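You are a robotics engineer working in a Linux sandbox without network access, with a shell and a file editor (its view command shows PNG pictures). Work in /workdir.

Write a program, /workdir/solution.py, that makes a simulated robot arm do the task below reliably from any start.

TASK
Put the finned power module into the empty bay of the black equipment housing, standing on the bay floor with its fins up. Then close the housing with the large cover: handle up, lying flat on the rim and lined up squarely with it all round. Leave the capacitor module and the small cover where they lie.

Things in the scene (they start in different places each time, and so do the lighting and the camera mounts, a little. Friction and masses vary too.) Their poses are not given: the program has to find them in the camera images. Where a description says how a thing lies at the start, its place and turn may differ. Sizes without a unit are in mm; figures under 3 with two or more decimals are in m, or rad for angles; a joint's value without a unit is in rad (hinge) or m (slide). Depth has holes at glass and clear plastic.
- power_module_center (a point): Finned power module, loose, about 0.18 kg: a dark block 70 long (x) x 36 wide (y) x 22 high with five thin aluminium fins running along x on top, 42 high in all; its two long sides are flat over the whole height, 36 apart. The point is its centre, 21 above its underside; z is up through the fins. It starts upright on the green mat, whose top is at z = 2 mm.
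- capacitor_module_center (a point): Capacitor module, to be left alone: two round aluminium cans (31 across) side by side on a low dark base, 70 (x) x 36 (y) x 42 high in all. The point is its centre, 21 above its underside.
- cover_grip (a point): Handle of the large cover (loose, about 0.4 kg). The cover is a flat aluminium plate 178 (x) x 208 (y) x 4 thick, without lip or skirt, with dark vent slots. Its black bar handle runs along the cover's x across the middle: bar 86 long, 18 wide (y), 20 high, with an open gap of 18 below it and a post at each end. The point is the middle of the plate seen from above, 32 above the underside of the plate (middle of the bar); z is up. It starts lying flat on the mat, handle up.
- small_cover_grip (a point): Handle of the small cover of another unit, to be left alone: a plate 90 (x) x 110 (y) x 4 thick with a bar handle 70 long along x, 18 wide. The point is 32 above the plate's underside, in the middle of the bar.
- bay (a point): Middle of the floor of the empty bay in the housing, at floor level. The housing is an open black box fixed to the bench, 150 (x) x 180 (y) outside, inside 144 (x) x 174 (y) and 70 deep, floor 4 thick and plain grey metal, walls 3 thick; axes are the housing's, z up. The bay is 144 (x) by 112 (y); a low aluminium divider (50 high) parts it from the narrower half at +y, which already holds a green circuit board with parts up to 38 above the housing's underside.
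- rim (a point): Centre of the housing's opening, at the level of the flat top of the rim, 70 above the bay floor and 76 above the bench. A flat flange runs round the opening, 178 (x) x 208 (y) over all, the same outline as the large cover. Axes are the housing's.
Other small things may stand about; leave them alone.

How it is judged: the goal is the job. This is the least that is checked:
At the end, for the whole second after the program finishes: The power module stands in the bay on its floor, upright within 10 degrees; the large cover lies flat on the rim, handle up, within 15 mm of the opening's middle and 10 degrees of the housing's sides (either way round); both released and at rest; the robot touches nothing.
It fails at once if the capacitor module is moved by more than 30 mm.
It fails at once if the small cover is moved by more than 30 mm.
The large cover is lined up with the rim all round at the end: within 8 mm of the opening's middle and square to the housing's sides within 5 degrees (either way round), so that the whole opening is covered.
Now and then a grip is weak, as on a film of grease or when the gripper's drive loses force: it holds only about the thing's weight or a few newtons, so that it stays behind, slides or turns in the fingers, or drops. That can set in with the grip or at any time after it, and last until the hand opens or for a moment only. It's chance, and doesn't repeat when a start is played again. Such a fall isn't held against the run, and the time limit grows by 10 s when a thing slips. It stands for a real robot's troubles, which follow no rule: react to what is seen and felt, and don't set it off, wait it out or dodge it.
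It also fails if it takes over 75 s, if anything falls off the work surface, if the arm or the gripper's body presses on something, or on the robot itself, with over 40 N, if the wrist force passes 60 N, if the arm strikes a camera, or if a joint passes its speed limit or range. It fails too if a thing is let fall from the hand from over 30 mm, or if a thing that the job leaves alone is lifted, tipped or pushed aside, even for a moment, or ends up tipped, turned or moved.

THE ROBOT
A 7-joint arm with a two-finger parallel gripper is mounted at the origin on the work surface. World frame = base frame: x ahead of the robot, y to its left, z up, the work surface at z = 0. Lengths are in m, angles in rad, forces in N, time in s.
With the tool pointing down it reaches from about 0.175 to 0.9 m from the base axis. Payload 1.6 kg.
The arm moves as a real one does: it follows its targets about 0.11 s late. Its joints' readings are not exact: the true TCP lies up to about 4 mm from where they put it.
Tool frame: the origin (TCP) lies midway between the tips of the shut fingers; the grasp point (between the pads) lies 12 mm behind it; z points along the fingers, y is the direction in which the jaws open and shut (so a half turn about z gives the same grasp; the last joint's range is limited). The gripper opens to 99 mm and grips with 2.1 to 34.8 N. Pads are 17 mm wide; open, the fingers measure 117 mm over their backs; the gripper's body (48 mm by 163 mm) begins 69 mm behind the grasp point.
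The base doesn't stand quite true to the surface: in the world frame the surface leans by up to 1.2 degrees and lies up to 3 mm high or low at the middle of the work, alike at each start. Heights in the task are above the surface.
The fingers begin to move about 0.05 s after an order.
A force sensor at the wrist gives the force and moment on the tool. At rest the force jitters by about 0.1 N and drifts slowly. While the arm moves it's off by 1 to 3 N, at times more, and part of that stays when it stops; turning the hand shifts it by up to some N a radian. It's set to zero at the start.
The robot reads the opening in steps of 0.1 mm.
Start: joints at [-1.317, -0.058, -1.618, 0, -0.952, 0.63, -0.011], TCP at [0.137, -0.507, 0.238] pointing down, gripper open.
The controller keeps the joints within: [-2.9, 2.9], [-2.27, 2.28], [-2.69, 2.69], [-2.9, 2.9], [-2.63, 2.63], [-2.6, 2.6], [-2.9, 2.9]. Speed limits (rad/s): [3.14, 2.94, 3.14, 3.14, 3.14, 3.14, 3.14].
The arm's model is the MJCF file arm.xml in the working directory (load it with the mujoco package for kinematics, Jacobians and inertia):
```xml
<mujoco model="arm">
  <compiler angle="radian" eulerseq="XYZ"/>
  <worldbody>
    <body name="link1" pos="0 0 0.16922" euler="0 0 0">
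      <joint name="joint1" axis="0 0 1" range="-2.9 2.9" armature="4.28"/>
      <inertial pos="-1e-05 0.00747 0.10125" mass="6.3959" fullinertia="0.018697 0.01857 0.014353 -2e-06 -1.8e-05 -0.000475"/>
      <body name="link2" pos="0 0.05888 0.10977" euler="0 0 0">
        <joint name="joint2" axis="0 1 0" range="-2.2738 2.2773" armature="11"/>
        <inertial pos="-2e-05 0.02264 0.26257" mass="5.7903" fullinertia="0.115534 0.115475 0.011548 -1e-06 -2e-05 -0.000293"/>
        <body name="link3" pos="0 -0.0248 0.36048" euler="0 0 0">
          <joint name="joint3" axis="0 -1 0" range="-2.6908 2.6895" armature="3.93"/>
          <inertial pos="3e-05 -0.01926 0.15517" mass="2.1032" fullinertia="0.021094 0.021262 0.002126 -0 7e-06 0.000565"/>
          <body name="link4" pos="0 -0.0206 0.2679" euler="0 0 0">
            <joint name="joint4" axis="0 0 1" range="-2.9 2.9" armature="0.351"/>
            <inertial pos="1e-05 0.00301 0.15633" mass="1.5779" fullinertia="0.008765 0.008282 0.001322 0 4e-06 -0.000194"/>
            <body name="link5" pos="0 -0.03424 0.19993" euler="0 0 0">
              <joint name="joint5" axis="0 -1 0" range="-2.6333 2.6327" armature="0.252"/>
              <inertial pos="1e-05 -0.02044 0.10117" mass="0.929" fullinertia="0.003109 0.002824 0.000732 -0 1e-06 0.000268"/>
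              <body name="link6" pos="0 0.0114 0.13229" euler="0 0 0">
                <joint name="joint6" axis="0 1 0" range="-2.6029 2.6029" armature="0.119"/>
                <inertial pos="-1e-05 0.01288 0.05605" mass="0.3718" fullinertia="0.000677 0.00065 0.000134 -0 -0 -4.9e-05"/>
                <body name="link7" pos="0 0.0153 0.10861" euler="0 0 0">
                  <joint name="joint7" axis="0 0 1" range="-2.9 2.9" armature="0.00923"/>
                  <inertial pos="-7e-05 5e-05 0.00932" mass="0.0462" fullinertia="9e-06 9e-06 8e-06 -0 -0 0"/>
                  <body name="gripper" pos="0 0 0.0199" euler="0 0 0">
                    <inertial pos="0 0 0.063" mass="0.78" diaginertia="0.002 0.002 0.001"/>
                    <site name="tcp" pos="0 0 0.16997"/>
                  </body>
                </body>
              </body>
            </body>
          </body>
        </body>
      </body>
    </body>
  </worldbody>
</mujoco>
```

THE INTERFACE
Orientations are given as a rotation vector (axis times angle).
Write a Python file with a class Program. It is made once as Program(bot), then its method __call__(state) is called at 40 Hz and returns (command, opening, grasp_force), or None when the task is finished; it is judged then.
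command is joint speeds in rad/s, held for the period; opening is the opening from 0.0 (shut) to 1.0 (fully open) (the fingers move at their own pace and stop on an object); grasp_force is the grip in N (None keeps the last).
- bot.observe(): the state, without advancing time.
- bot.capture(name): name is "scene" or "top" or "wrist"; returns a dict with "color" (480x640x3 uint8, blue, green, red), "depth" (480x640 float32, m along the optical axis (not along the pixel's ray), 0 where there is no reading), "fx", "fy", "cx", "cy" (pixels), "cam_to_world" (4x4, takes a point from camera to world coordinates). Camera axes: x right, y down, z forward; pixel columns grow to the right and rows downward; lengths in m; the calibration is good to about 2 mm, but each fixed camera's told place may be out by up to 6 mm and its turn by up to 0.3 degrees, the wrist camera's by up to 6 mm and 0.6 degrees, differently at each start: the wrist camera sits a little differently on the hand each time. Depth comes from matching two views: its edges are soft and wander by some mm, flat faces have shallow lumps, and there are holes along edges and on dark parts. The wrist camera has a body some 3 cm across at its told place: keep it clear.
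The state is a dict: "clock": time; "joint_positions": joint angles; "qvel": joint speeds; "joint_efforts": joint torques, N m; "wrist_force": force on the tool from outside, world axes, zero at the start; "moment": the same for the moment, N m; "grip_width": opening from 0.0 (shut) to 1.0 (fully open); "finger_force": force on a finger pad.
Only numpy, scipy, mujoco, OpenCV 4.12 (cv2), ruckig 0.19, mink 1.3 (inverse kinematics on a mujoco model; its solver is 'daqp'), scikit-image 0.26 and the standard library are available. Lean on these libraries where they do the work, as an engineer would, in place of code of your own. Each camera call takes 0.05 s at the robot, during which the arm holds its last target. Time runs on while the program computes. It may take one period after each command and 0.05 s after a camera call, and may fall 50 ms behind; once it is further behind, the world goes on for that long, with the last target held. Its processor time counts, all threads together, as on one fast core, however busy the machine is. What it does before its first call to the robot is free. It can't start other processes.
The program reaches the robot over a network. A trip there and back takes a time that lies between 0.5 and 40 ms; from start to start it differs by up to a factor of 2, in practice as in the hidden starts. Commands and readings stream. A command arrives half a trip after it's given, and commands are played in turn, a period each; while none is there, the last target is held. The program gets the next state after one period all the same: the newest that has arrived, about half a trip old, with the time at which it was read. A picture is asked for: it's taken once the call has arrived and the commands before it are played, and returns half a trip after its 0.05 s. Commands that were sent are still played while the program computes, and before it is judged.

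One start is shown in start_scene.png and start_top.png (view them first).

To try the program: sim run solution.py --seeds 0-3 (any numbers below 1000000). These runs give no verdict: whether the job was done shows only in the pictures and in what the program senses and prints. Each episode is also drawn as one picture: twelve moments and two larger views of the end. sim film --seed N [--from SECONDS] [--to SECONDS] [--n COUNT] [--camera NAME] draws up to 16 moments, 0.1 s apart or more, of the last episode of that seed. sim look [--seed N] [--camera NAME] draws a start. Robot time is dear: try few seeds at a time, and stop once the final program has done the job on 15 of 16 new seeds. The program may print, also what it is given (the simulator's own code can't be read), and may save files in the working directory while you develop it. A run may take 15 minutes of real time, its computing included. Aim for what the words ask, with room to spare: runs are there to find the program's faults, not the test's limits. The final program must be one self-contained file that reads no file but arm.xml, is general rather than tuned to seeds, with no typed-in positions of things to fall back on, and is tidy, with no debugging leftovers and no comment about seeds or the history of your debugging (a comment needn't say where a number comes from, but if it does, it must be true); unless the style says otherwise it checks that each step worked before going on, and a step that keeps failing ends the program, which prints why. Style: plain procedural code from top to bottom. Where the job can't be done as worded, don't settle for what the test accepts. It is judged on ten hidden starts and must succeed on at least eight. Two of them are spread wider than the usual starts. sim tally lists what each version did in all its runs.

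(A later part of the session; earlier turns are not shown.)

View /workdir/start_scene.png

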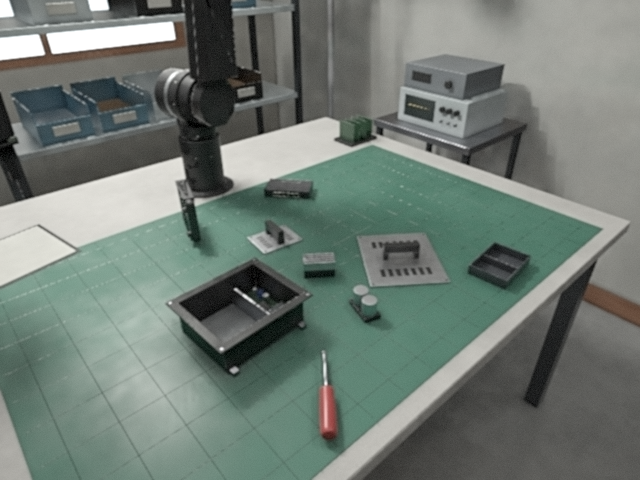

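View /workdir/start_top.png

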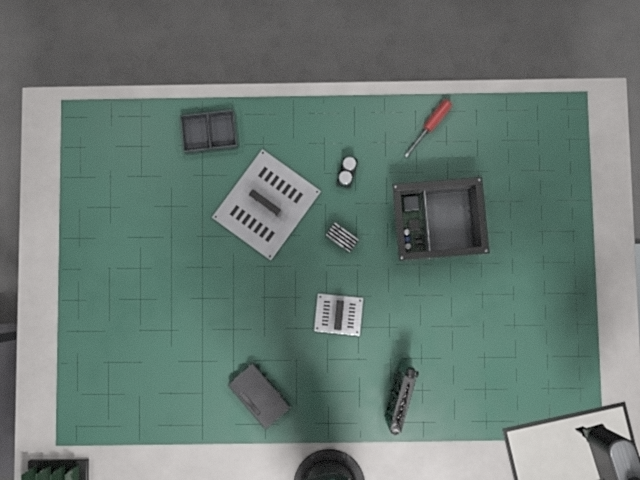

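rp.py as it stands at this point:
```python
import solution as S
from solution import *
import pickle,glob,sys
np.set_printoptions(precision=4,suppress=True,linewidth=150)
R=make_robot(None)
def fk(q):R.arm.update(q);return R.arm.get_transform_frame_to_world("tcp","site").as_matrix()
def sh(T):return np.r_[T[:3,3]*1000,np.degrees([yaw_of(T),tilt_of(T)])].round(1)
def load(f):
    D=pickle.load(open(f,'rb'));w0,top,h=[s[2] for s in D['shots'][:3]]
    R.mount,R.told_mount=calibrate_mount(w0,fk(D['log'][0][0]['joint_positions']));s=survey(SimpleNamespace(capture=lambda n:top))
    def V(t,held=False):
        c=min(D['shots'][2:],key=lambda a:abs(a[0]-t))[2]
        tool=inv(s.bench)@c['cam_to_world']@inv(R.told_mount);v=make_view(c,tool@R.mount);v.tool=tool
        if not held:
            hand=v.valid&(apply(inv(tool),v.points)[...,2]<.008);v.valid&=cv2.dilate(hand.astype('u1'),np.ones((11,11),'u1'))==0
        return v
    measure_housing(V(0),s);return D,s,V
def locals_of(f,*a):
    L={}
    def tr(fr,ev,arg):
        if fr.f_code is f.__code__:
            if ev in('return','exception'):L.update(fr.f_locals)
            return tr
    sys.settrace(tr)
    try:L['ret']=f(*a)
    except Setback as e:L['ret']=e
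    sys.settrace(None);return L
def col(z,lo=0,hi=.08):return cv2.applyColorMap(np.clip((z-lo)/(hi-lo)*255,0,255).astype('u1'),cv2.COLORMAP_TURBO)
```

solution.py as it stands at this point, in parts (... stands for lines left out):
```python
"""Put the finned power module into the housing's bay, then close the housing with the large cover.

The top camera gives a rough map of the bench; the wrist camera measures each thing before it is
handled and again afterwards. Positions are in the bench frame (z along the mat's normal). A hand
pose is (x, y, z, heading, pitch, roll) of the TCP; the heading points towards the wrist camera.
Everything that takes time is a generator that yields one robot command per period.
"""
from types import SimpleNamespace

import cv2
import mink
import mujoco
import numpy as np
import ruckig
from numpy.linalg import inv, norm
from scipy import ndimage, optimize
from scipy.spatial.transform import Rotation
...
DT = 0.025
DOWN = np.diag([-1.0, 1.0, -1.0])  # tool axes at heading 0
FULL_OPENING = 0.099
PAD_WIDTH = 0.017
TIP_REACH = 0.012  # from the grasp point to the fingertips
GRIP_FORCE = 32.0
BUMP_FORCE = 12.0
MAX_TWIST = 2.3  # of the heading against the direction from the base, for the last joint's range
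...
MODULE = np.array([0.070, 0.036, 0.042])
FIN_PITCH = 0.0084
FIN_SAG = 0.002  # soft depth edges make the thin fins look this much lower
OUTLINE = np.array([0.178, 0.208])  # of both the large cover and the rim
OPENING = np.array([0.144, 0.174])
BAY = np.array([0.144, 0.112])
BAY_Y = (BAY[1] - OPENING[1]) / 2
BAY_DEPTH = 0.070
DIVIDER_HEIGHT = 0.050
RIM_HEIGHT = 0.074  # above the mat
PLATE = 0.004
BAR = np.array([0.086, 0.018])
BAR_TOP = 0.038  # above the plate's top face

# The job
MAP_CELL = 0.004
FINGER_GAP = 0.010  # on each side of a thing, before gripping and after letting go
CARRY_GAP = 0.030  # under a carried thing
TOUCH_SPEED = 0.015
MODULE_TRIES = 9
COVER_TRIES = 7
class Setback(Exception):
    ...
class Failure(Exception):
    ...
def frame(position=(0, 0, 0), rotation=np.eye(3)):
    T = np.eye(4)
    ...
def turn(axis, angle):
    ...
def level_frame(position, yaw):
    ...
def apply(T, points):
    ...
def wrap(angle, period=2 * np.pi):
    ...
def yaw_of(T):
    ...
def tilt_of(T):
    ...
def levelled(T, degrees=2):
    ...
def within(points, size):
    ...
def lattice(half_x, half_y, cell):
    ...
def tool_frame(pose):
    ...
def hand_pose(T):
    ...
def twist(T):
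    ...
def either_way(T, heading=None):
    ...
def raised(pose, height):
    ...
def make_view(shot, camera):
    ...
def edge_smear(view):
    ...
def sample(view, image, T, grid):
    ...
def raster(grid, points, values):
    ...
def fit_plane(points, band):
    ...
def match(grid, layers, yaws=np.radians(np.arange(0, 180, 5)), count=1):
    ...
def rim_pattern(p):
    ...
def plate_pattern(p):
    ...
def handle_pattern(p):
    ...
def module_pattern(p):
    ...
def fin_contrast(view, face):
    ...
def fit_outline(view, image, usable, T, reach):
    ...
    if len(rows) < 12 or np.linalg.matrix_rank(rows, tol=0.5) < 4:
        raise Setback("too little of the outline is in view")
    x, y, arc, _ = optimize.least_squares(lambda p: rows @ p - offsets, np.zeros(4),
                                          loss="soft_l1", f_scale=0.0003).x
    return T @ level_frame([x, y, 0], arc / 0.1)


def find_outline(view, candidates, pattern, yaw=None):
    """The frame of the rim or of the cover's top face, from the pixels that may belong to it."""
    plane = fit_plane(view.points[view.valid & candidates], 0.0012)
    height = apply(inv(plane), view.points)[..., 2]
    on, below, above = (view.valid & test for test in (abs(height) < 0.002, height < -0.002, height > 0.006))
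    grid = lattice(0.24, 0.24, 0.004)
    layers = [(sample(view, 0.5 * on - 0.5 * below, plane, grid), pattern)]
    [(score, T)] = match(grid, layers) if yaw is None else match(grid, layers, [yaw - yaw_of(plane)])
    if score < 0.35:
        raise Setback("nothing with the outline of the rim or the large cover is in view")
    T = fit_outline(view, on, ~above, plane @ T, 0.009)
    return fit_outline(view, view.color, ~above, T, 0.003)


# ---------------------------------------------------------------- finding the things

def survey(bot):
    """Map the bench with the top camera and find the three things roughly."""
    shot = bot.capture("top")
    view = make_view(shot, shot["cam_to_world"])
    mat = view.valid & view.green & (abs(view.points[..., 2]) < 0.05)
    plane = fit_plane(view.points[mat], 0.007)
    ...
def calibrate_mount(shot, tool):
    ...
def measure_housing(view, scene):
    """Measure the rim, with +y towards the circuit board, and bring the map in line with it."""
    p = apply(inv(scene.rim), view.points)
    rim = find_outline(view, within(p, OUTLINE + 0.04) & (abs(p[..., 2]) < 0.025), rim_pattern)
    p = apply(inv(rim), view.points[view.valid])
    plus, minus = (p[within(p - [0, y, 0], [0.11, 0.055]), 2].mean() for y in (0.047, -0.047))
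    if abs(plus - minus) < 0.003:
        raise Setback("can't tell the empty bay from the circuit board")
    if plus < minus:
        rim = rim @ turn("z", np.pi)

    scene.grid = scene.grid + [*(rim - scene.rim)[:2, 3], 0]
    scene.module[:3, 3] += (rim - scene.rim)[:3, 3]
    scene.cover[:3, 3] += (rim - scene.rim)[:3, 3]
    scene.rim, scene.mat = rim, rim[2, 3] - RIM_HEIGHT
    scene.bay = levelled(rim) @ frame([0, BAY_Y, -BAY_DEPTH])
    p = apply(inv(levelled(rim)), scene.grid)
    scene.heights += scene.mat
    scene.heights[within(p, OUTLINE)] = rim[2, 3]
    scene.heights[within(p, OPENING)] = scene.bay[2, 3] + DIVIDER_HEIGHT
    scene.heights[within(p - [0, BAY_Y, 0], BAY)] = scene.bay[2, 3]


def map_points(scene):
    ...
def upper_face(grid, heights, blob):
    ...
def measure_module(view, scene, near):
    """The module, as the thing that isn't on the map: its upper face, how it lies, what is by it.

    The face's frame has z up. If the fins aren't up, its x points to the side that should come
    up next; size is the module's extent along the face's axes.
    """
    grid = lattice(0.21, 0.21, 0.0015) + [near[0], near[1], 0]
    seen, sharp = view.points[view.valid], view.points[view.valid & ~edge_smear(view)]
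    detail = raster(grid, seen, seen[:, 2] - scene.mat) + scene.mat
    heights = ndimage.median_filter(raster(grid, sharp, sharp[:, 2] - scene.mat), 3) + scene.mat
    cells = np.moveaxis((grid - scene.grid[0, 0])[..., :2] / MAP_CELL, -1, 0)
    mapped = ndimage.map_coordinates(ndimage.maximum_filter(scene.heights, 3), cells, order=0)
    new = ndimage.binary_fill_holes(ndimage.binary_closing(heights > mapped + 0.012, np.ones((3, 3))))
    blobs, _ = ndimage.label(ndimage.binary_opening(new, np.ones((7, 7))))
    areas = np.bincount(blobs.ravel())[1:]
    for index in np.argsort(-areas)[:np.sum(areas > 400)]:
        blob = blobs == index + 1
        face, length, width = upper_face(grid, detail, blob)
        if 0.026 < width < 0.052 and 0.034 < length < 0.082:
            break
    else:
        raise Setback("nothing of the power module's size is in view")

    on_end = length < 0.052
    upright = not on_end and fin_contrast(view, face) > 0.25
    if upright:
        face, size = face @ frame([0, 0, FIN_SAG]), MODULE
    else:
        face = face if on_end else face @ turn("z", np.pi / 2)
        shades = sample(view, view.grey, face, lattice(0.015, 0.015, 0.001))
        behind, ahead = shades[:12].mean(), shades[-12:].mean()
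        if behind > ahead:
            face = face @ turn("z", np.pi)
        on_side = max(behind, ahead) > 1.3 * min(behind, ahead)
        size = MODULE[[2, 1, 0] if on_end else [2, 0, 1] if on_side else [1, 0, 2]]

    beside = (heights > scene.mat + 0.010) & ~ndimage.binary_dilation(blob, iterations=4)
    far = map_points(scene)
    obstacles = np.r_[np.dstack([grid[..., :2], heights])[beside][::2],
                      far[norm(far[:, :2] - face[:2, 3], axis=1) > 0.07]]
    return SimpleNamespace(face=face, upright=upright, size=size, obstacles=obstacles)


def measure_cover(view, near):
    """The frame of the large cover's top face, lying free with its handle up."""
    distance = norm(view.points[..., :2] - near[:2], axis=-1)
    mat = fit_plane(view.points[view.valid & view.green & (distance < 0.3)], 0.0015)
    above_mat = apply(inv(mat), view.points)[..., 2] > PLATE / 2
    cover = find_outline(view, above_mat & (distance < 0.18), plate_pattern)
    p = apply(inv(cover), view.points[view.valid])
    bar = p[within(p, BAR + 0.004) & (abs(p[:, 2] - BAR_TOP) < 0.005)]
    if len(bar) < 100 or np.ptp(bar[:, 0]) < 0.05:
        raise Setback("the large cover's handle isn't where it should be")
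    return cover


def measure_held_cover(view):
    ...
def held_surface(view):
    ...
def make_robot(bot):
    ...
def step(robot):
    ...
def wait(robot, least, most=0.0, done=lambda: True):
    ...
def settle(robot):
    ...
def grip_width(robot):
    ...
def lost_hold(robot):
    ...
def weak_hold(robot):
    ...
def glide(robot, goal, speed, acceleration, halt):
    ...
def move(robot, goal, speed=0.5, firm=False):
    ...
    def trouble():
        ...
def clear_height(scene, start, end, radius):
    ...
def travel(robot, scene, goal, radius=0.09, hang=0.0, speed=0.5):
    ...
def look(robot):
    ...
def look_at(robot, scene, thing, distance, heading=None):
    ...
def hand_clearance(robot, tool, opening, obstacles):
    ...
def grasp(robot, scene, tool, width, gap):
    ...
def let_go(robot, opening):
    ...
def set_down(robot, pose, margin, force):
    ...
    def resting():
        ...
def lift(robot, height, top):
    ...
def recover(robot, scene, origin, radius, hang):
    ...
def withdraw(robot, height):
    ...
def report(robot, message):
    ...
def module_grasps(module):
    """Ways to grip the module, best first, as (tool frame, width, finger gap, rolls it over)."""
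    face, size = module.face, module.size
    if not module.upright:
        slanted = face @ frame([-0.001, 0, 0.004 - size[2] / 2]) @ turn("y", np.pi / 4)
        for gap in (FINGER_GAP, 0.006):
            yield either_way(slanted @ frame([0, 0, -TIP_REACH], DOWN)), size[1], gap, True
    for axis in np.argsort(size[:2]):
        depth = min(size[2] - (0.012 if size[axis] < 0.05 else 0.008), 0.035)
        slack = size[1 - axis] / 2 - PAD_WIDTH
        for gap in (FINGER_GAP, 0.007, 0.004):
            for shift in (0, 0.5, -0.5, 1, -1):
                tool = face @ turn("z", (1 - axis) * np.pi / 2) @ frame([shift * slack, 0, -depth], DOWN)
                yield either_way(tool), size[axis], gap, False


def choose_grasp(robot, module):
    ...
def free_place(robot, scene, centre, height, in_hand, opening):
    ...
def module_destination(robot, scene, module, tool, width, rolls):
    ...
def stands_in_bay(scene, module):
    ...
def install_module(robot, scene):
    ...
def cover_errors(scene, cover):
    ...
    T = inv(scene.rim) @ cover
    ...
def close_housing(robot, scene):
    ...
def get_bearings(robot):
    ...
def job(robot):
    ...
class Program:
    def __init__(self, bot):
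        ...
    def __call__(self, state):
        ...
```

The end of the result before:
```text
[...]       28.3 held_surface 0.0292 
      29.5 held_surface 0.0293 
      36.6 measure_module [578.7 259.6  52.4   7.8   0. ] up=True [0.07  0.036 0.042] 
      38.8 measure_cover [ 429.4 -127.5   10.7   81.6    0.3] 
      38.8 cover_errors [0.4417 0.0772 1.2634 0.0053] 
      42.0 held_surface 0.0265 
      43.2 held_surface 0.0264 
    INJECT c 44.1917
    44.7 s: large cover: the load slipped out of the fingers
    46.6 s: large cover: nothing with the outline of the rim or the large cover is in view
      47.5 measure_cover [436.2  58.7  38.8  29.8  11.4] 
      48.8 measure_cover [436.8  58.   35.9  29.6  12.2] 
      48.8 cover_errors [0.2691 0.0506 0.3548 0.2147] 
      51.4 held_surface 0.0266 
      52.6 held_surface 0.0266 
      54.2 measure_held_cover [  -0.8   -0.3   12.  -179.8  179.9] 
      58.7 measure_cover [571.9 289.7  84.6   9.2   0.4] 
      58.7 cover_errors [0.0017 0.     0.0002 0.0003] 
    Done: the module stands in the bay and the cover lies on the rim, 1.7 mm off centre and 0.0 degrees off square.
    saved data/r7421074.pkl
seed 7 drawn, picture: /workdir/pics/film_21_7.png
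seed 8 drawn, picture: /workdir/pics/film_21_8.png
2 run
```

```bash
cd /workdir; python pl.py data/r7351912.pkl 7 12; cp b.png b1.png;  python pl.py data/r7421074.pkl 10 54
```

View /workdir/b1.png

View /workdir/b.png

View /workdir/pics/film_21_8.png

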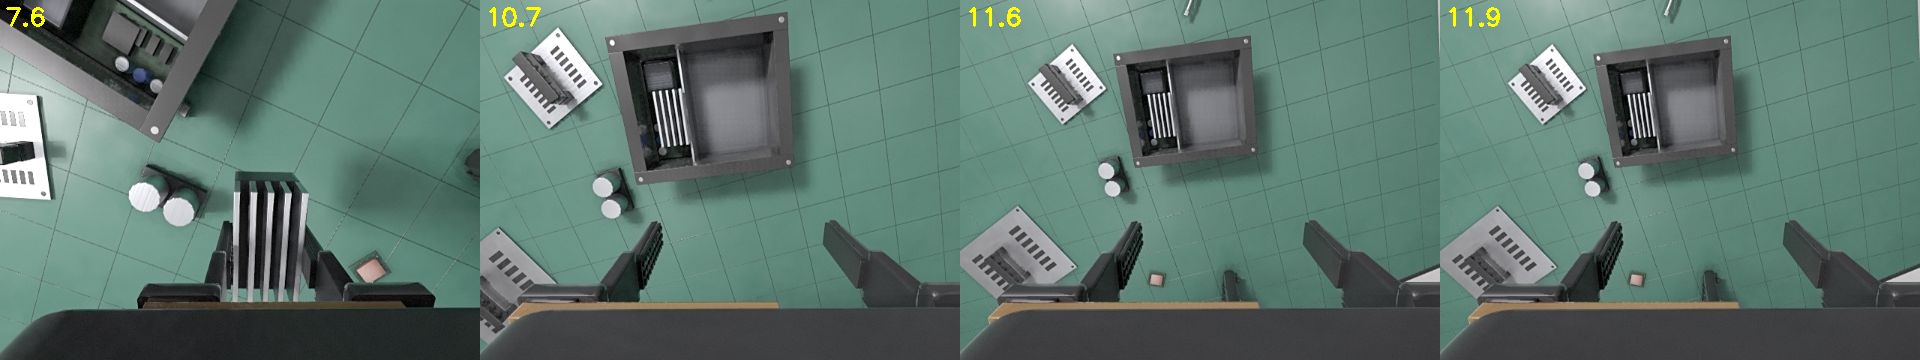

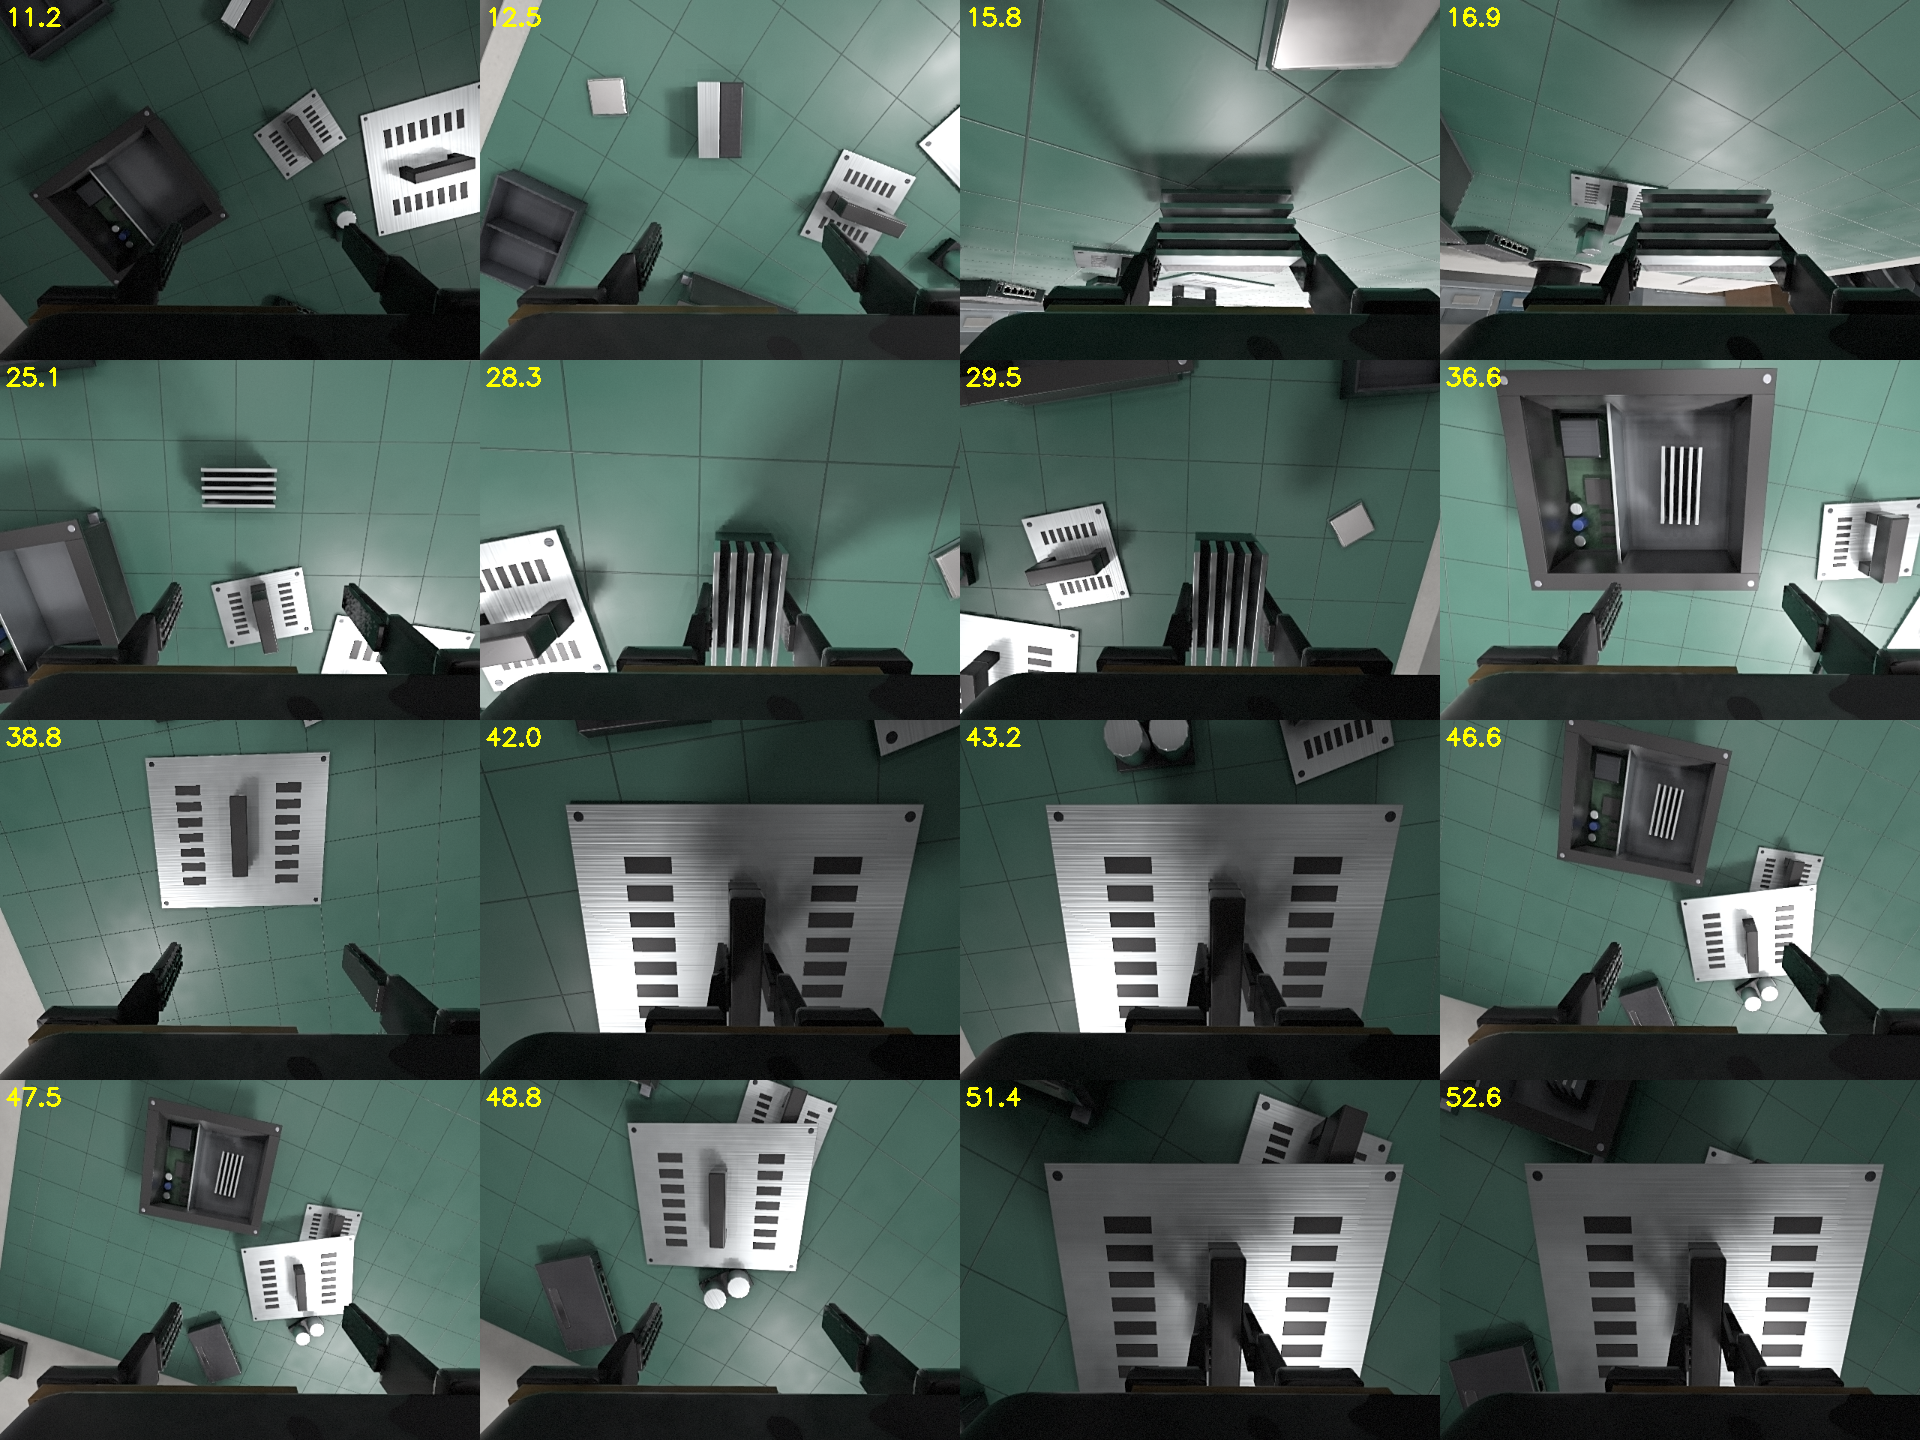

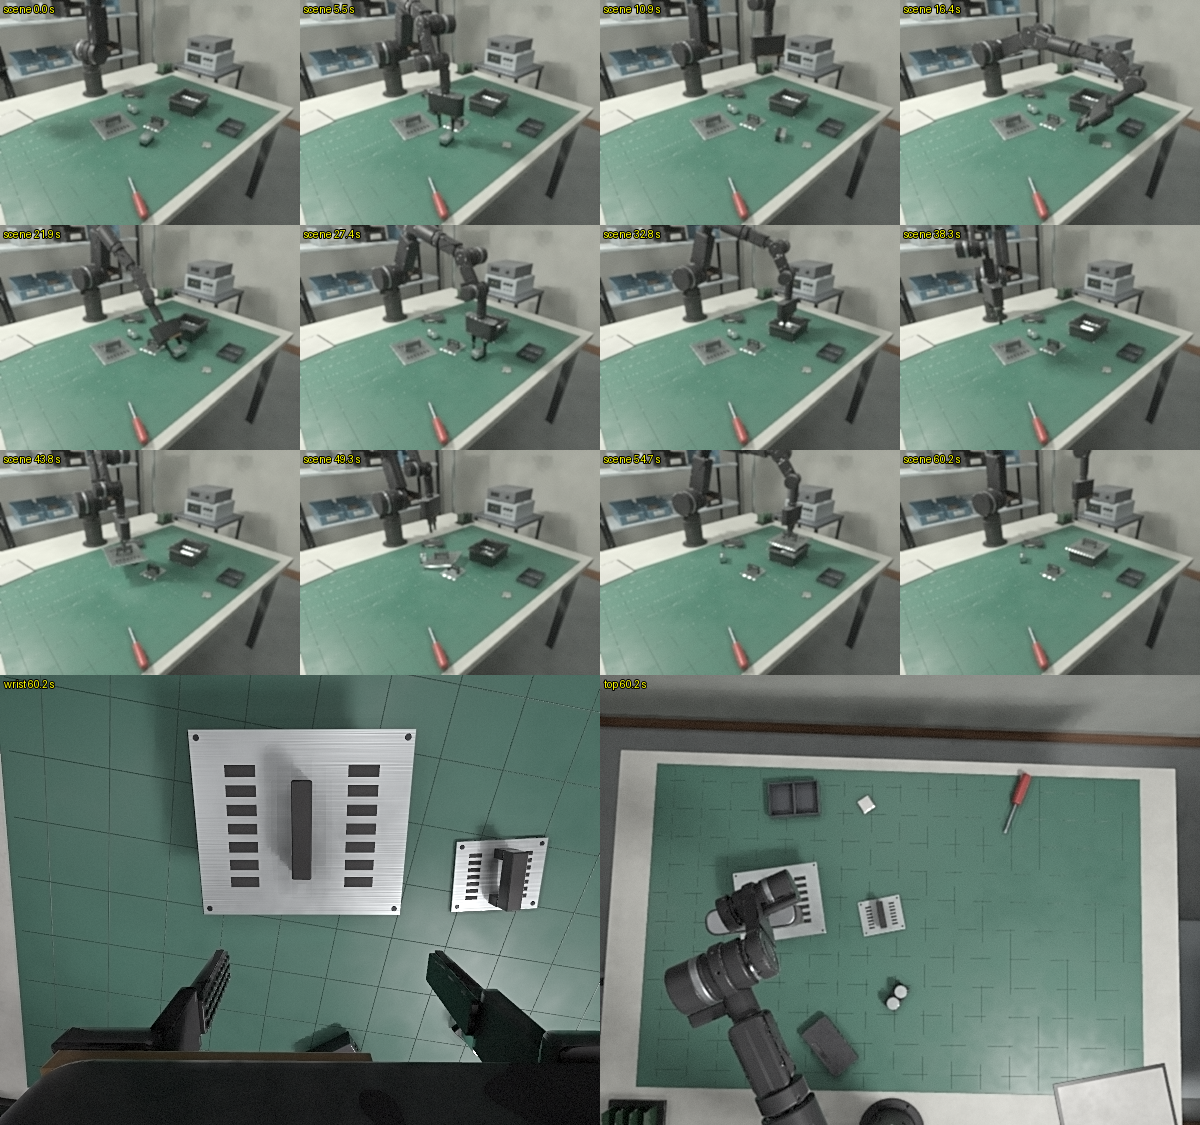

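```bash
cd /workdir; python - <<'E'
s=open('solution.py').read()
def rep(a,b):
    global s
    assert s.count(a)==1,a
    s=s.replace(a,b)
rep("DIVIDER_HEIGHT = 0.050\n","")
rep('''    scene.heights[within(p, OPENING)] = scene.bay[2, 3] + DIVIDER_HEIGHT
    scene.heights[within(p - [0, BAY_Y, 0], BAY)] = scene.bay[2, 3]
''','''    sharp, inside = view.points[view.valid & ~edge_smear(view)], within(p, OPENING)
    scene.heights[inside] = np.maximum(raster(scene.grid, sharp, sharp[:, 2]), scene.bay[2, 3])[inside]
''')
a=s.index("def find_outline(");b=s.index("# ---------------------------------------------------------------- finding")
s=s[:a]+'''def find_outline(view, candidates, pattern, yaw=None):
    """The frame of the rim or of the cover's top face, on one of the candidate pixels' main planes."""
    candidates, grid = candidates & view.valid, lattice(0.24, 0.24, 0.004)
    for _ in range(3):
        plane = fit_plane(view.points[candidates], 0.0015)
        height = apply(inv(plane), view.points)[..., 2]
        on, below, above = (view.valid & test for test in (abs(height) < 0.002, height < -0.002, height > 0.006))
        layers = [(sample(view, 0.5 * on - 0.5 * below, plane, grid), pattern)]
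        [(score, T)] = match(grid, layers) if yaw is None else match(grid, layers, [yaw - yaw_of(plane)])
        if score > 0.4:
            T = fit_outline(view, on, ~above, plane @ T, 0.009)
            return fit_outline(view, view.color, ~above, T, 0.003)
        candidates = candidates & ~on
    raise Setback("its outline isn't in view")


'''+s[b:]
rep("above_mat & (distance < 0.18)","above_mat & (distance < 0.25)")
rep("lattice(0.21, 0.21, 0.0015)","lattice(0.27, 0.27, 0.0015)")
rep('''    for axis in np.argsort(size[:2]):
        depth = min(size[2] - (0.012 if size[axis] < 0.05 else 0.008), 0.035)
        slack = size[1 - axis] / 2 - PAD_WIDTH
        for gap in (FINGER_GAP, 0.007, 0.004):
            for shift in (0, 0.5, -0.5, 1, -1):
                tool = face @ turn("z", (1 - axis) * np.pi / 2) @ frame([shift * slack, 0, -depth], DOWN)
                yield either_way(tool), size[axis], gap, False
''','''    depths = (min(size[2] - 0.012, 0.035), 0.020, 0.013)
    for depth, axis, gap in product(depths, np.argsort(size[:2]), (FINGER_GAP, 0.007, 0.004)):
        slack = size[1 - axis] / 2 - PAD_WIDTH
        for shift in (0, 0.5, -0.5, 1, -1) if slack > 0.005 else (0,):
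            tool = face @ turn("z", (1 - axis) * np.pi / 2) @ frame([shift * slack, 0, -depth], DOWN)
            yield either_way(tool), size[axis], gap, False
''')
rep("from types import","from itertools import product\nfrom types import")
open('solution.py','w').write(s)
E
cat > t8.py <<'E'
from rp import *
import time
D,s,V=load('data/r7351912.pkl');o=[]
for t in(10.7,11.6):
    v=V(t);near=apply(v.tool,np.array([-.055,0,0]));L=locals_of(measure_module,v,s,near);m=L['ret']
    if isinstance(m,Exception):print(m,L.get('length'),L.get('width'))
    else:
        print(sh(m.face),m.upright,L['length'],L['width'],s.mat);t0=time.time()
        try:g=choose_grasp(R,m);print(sh(g[0]),g[1:],hand_clearance(R,g[0],g[1]+2*g[2],m.obstacles),time.time()-t0)
        except Setback as e:print(e,time.time()-t0)
    o.append(np.hstack([col(L['detail']),col(L['heights']),col(L['mapped']),col(L['new']*.08)]))
cv2.imwrite('a.png',cv2.resize(np.vstack(o),None,fx=1.4,fy=1.4,interpolation=0))
D,s,V=load('data/r7421074.pkl')
om=S.match
def mm(*a,**k):
    r=om(*a,**k);print(' score',r[0][0]);return r
S.match=mm
for t in(38.8,46.6,47.5,48.8,58.7):
    v=V(t);near=apply(v.tool,np.array([-.055,0,0]))
    try:print(sh(measure_cover(v,near)))
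    except Setback as e:print(e)
for t in (43.2,52.6,54.2):print(sh(measure_held_cover(V(t,True))))
measure_housing(V(0),s)
E
python t8.py
```

View /workdir/a.png

```text
[ 638.8 -155.    64.2   -9.5    0. ] True 0.07003397 0.03772957 0.004378740569389361
[ 638.8 -155.    51.2   80.5  180. ] (np.float64(0.07), 0.01, False) 0.007195351646324009 0.46769285202026367
[ 636.6 -155.3   62.1  -10.5    0. ] True 0.07019541 0.035835166 0.004378740569389361
[ 636.6 -155.3   49.1   79.5  180. ] (np.float64(0.07), 0.007, False) 0.007281713761539493 0.4666473865509033
 score 0.8968073
[ 429.5 -127.5   10.7   81.6    0.3]
 score 0.666409
[436.2  58.7  37.7  29.7  11.6]
 score 0.7227201
[435.7  57.5  37.3  29.7  12.2]
 score 0.8325508
[436.8  58.   35.9  29.6  12.2]
 score 0.8822305
[571.9 289.7  84.6   9.2   0.5]
 score 0.609071
[ -0.7  -0.3  12.1 180.  179.7]
 score 0.606559
[  -1.2   -0.2   12.  -179.9  179.9]
 score 0.6125858
[  -0.9   -0.3   12.  -179.9  179.9]
 score 0.8416215
```

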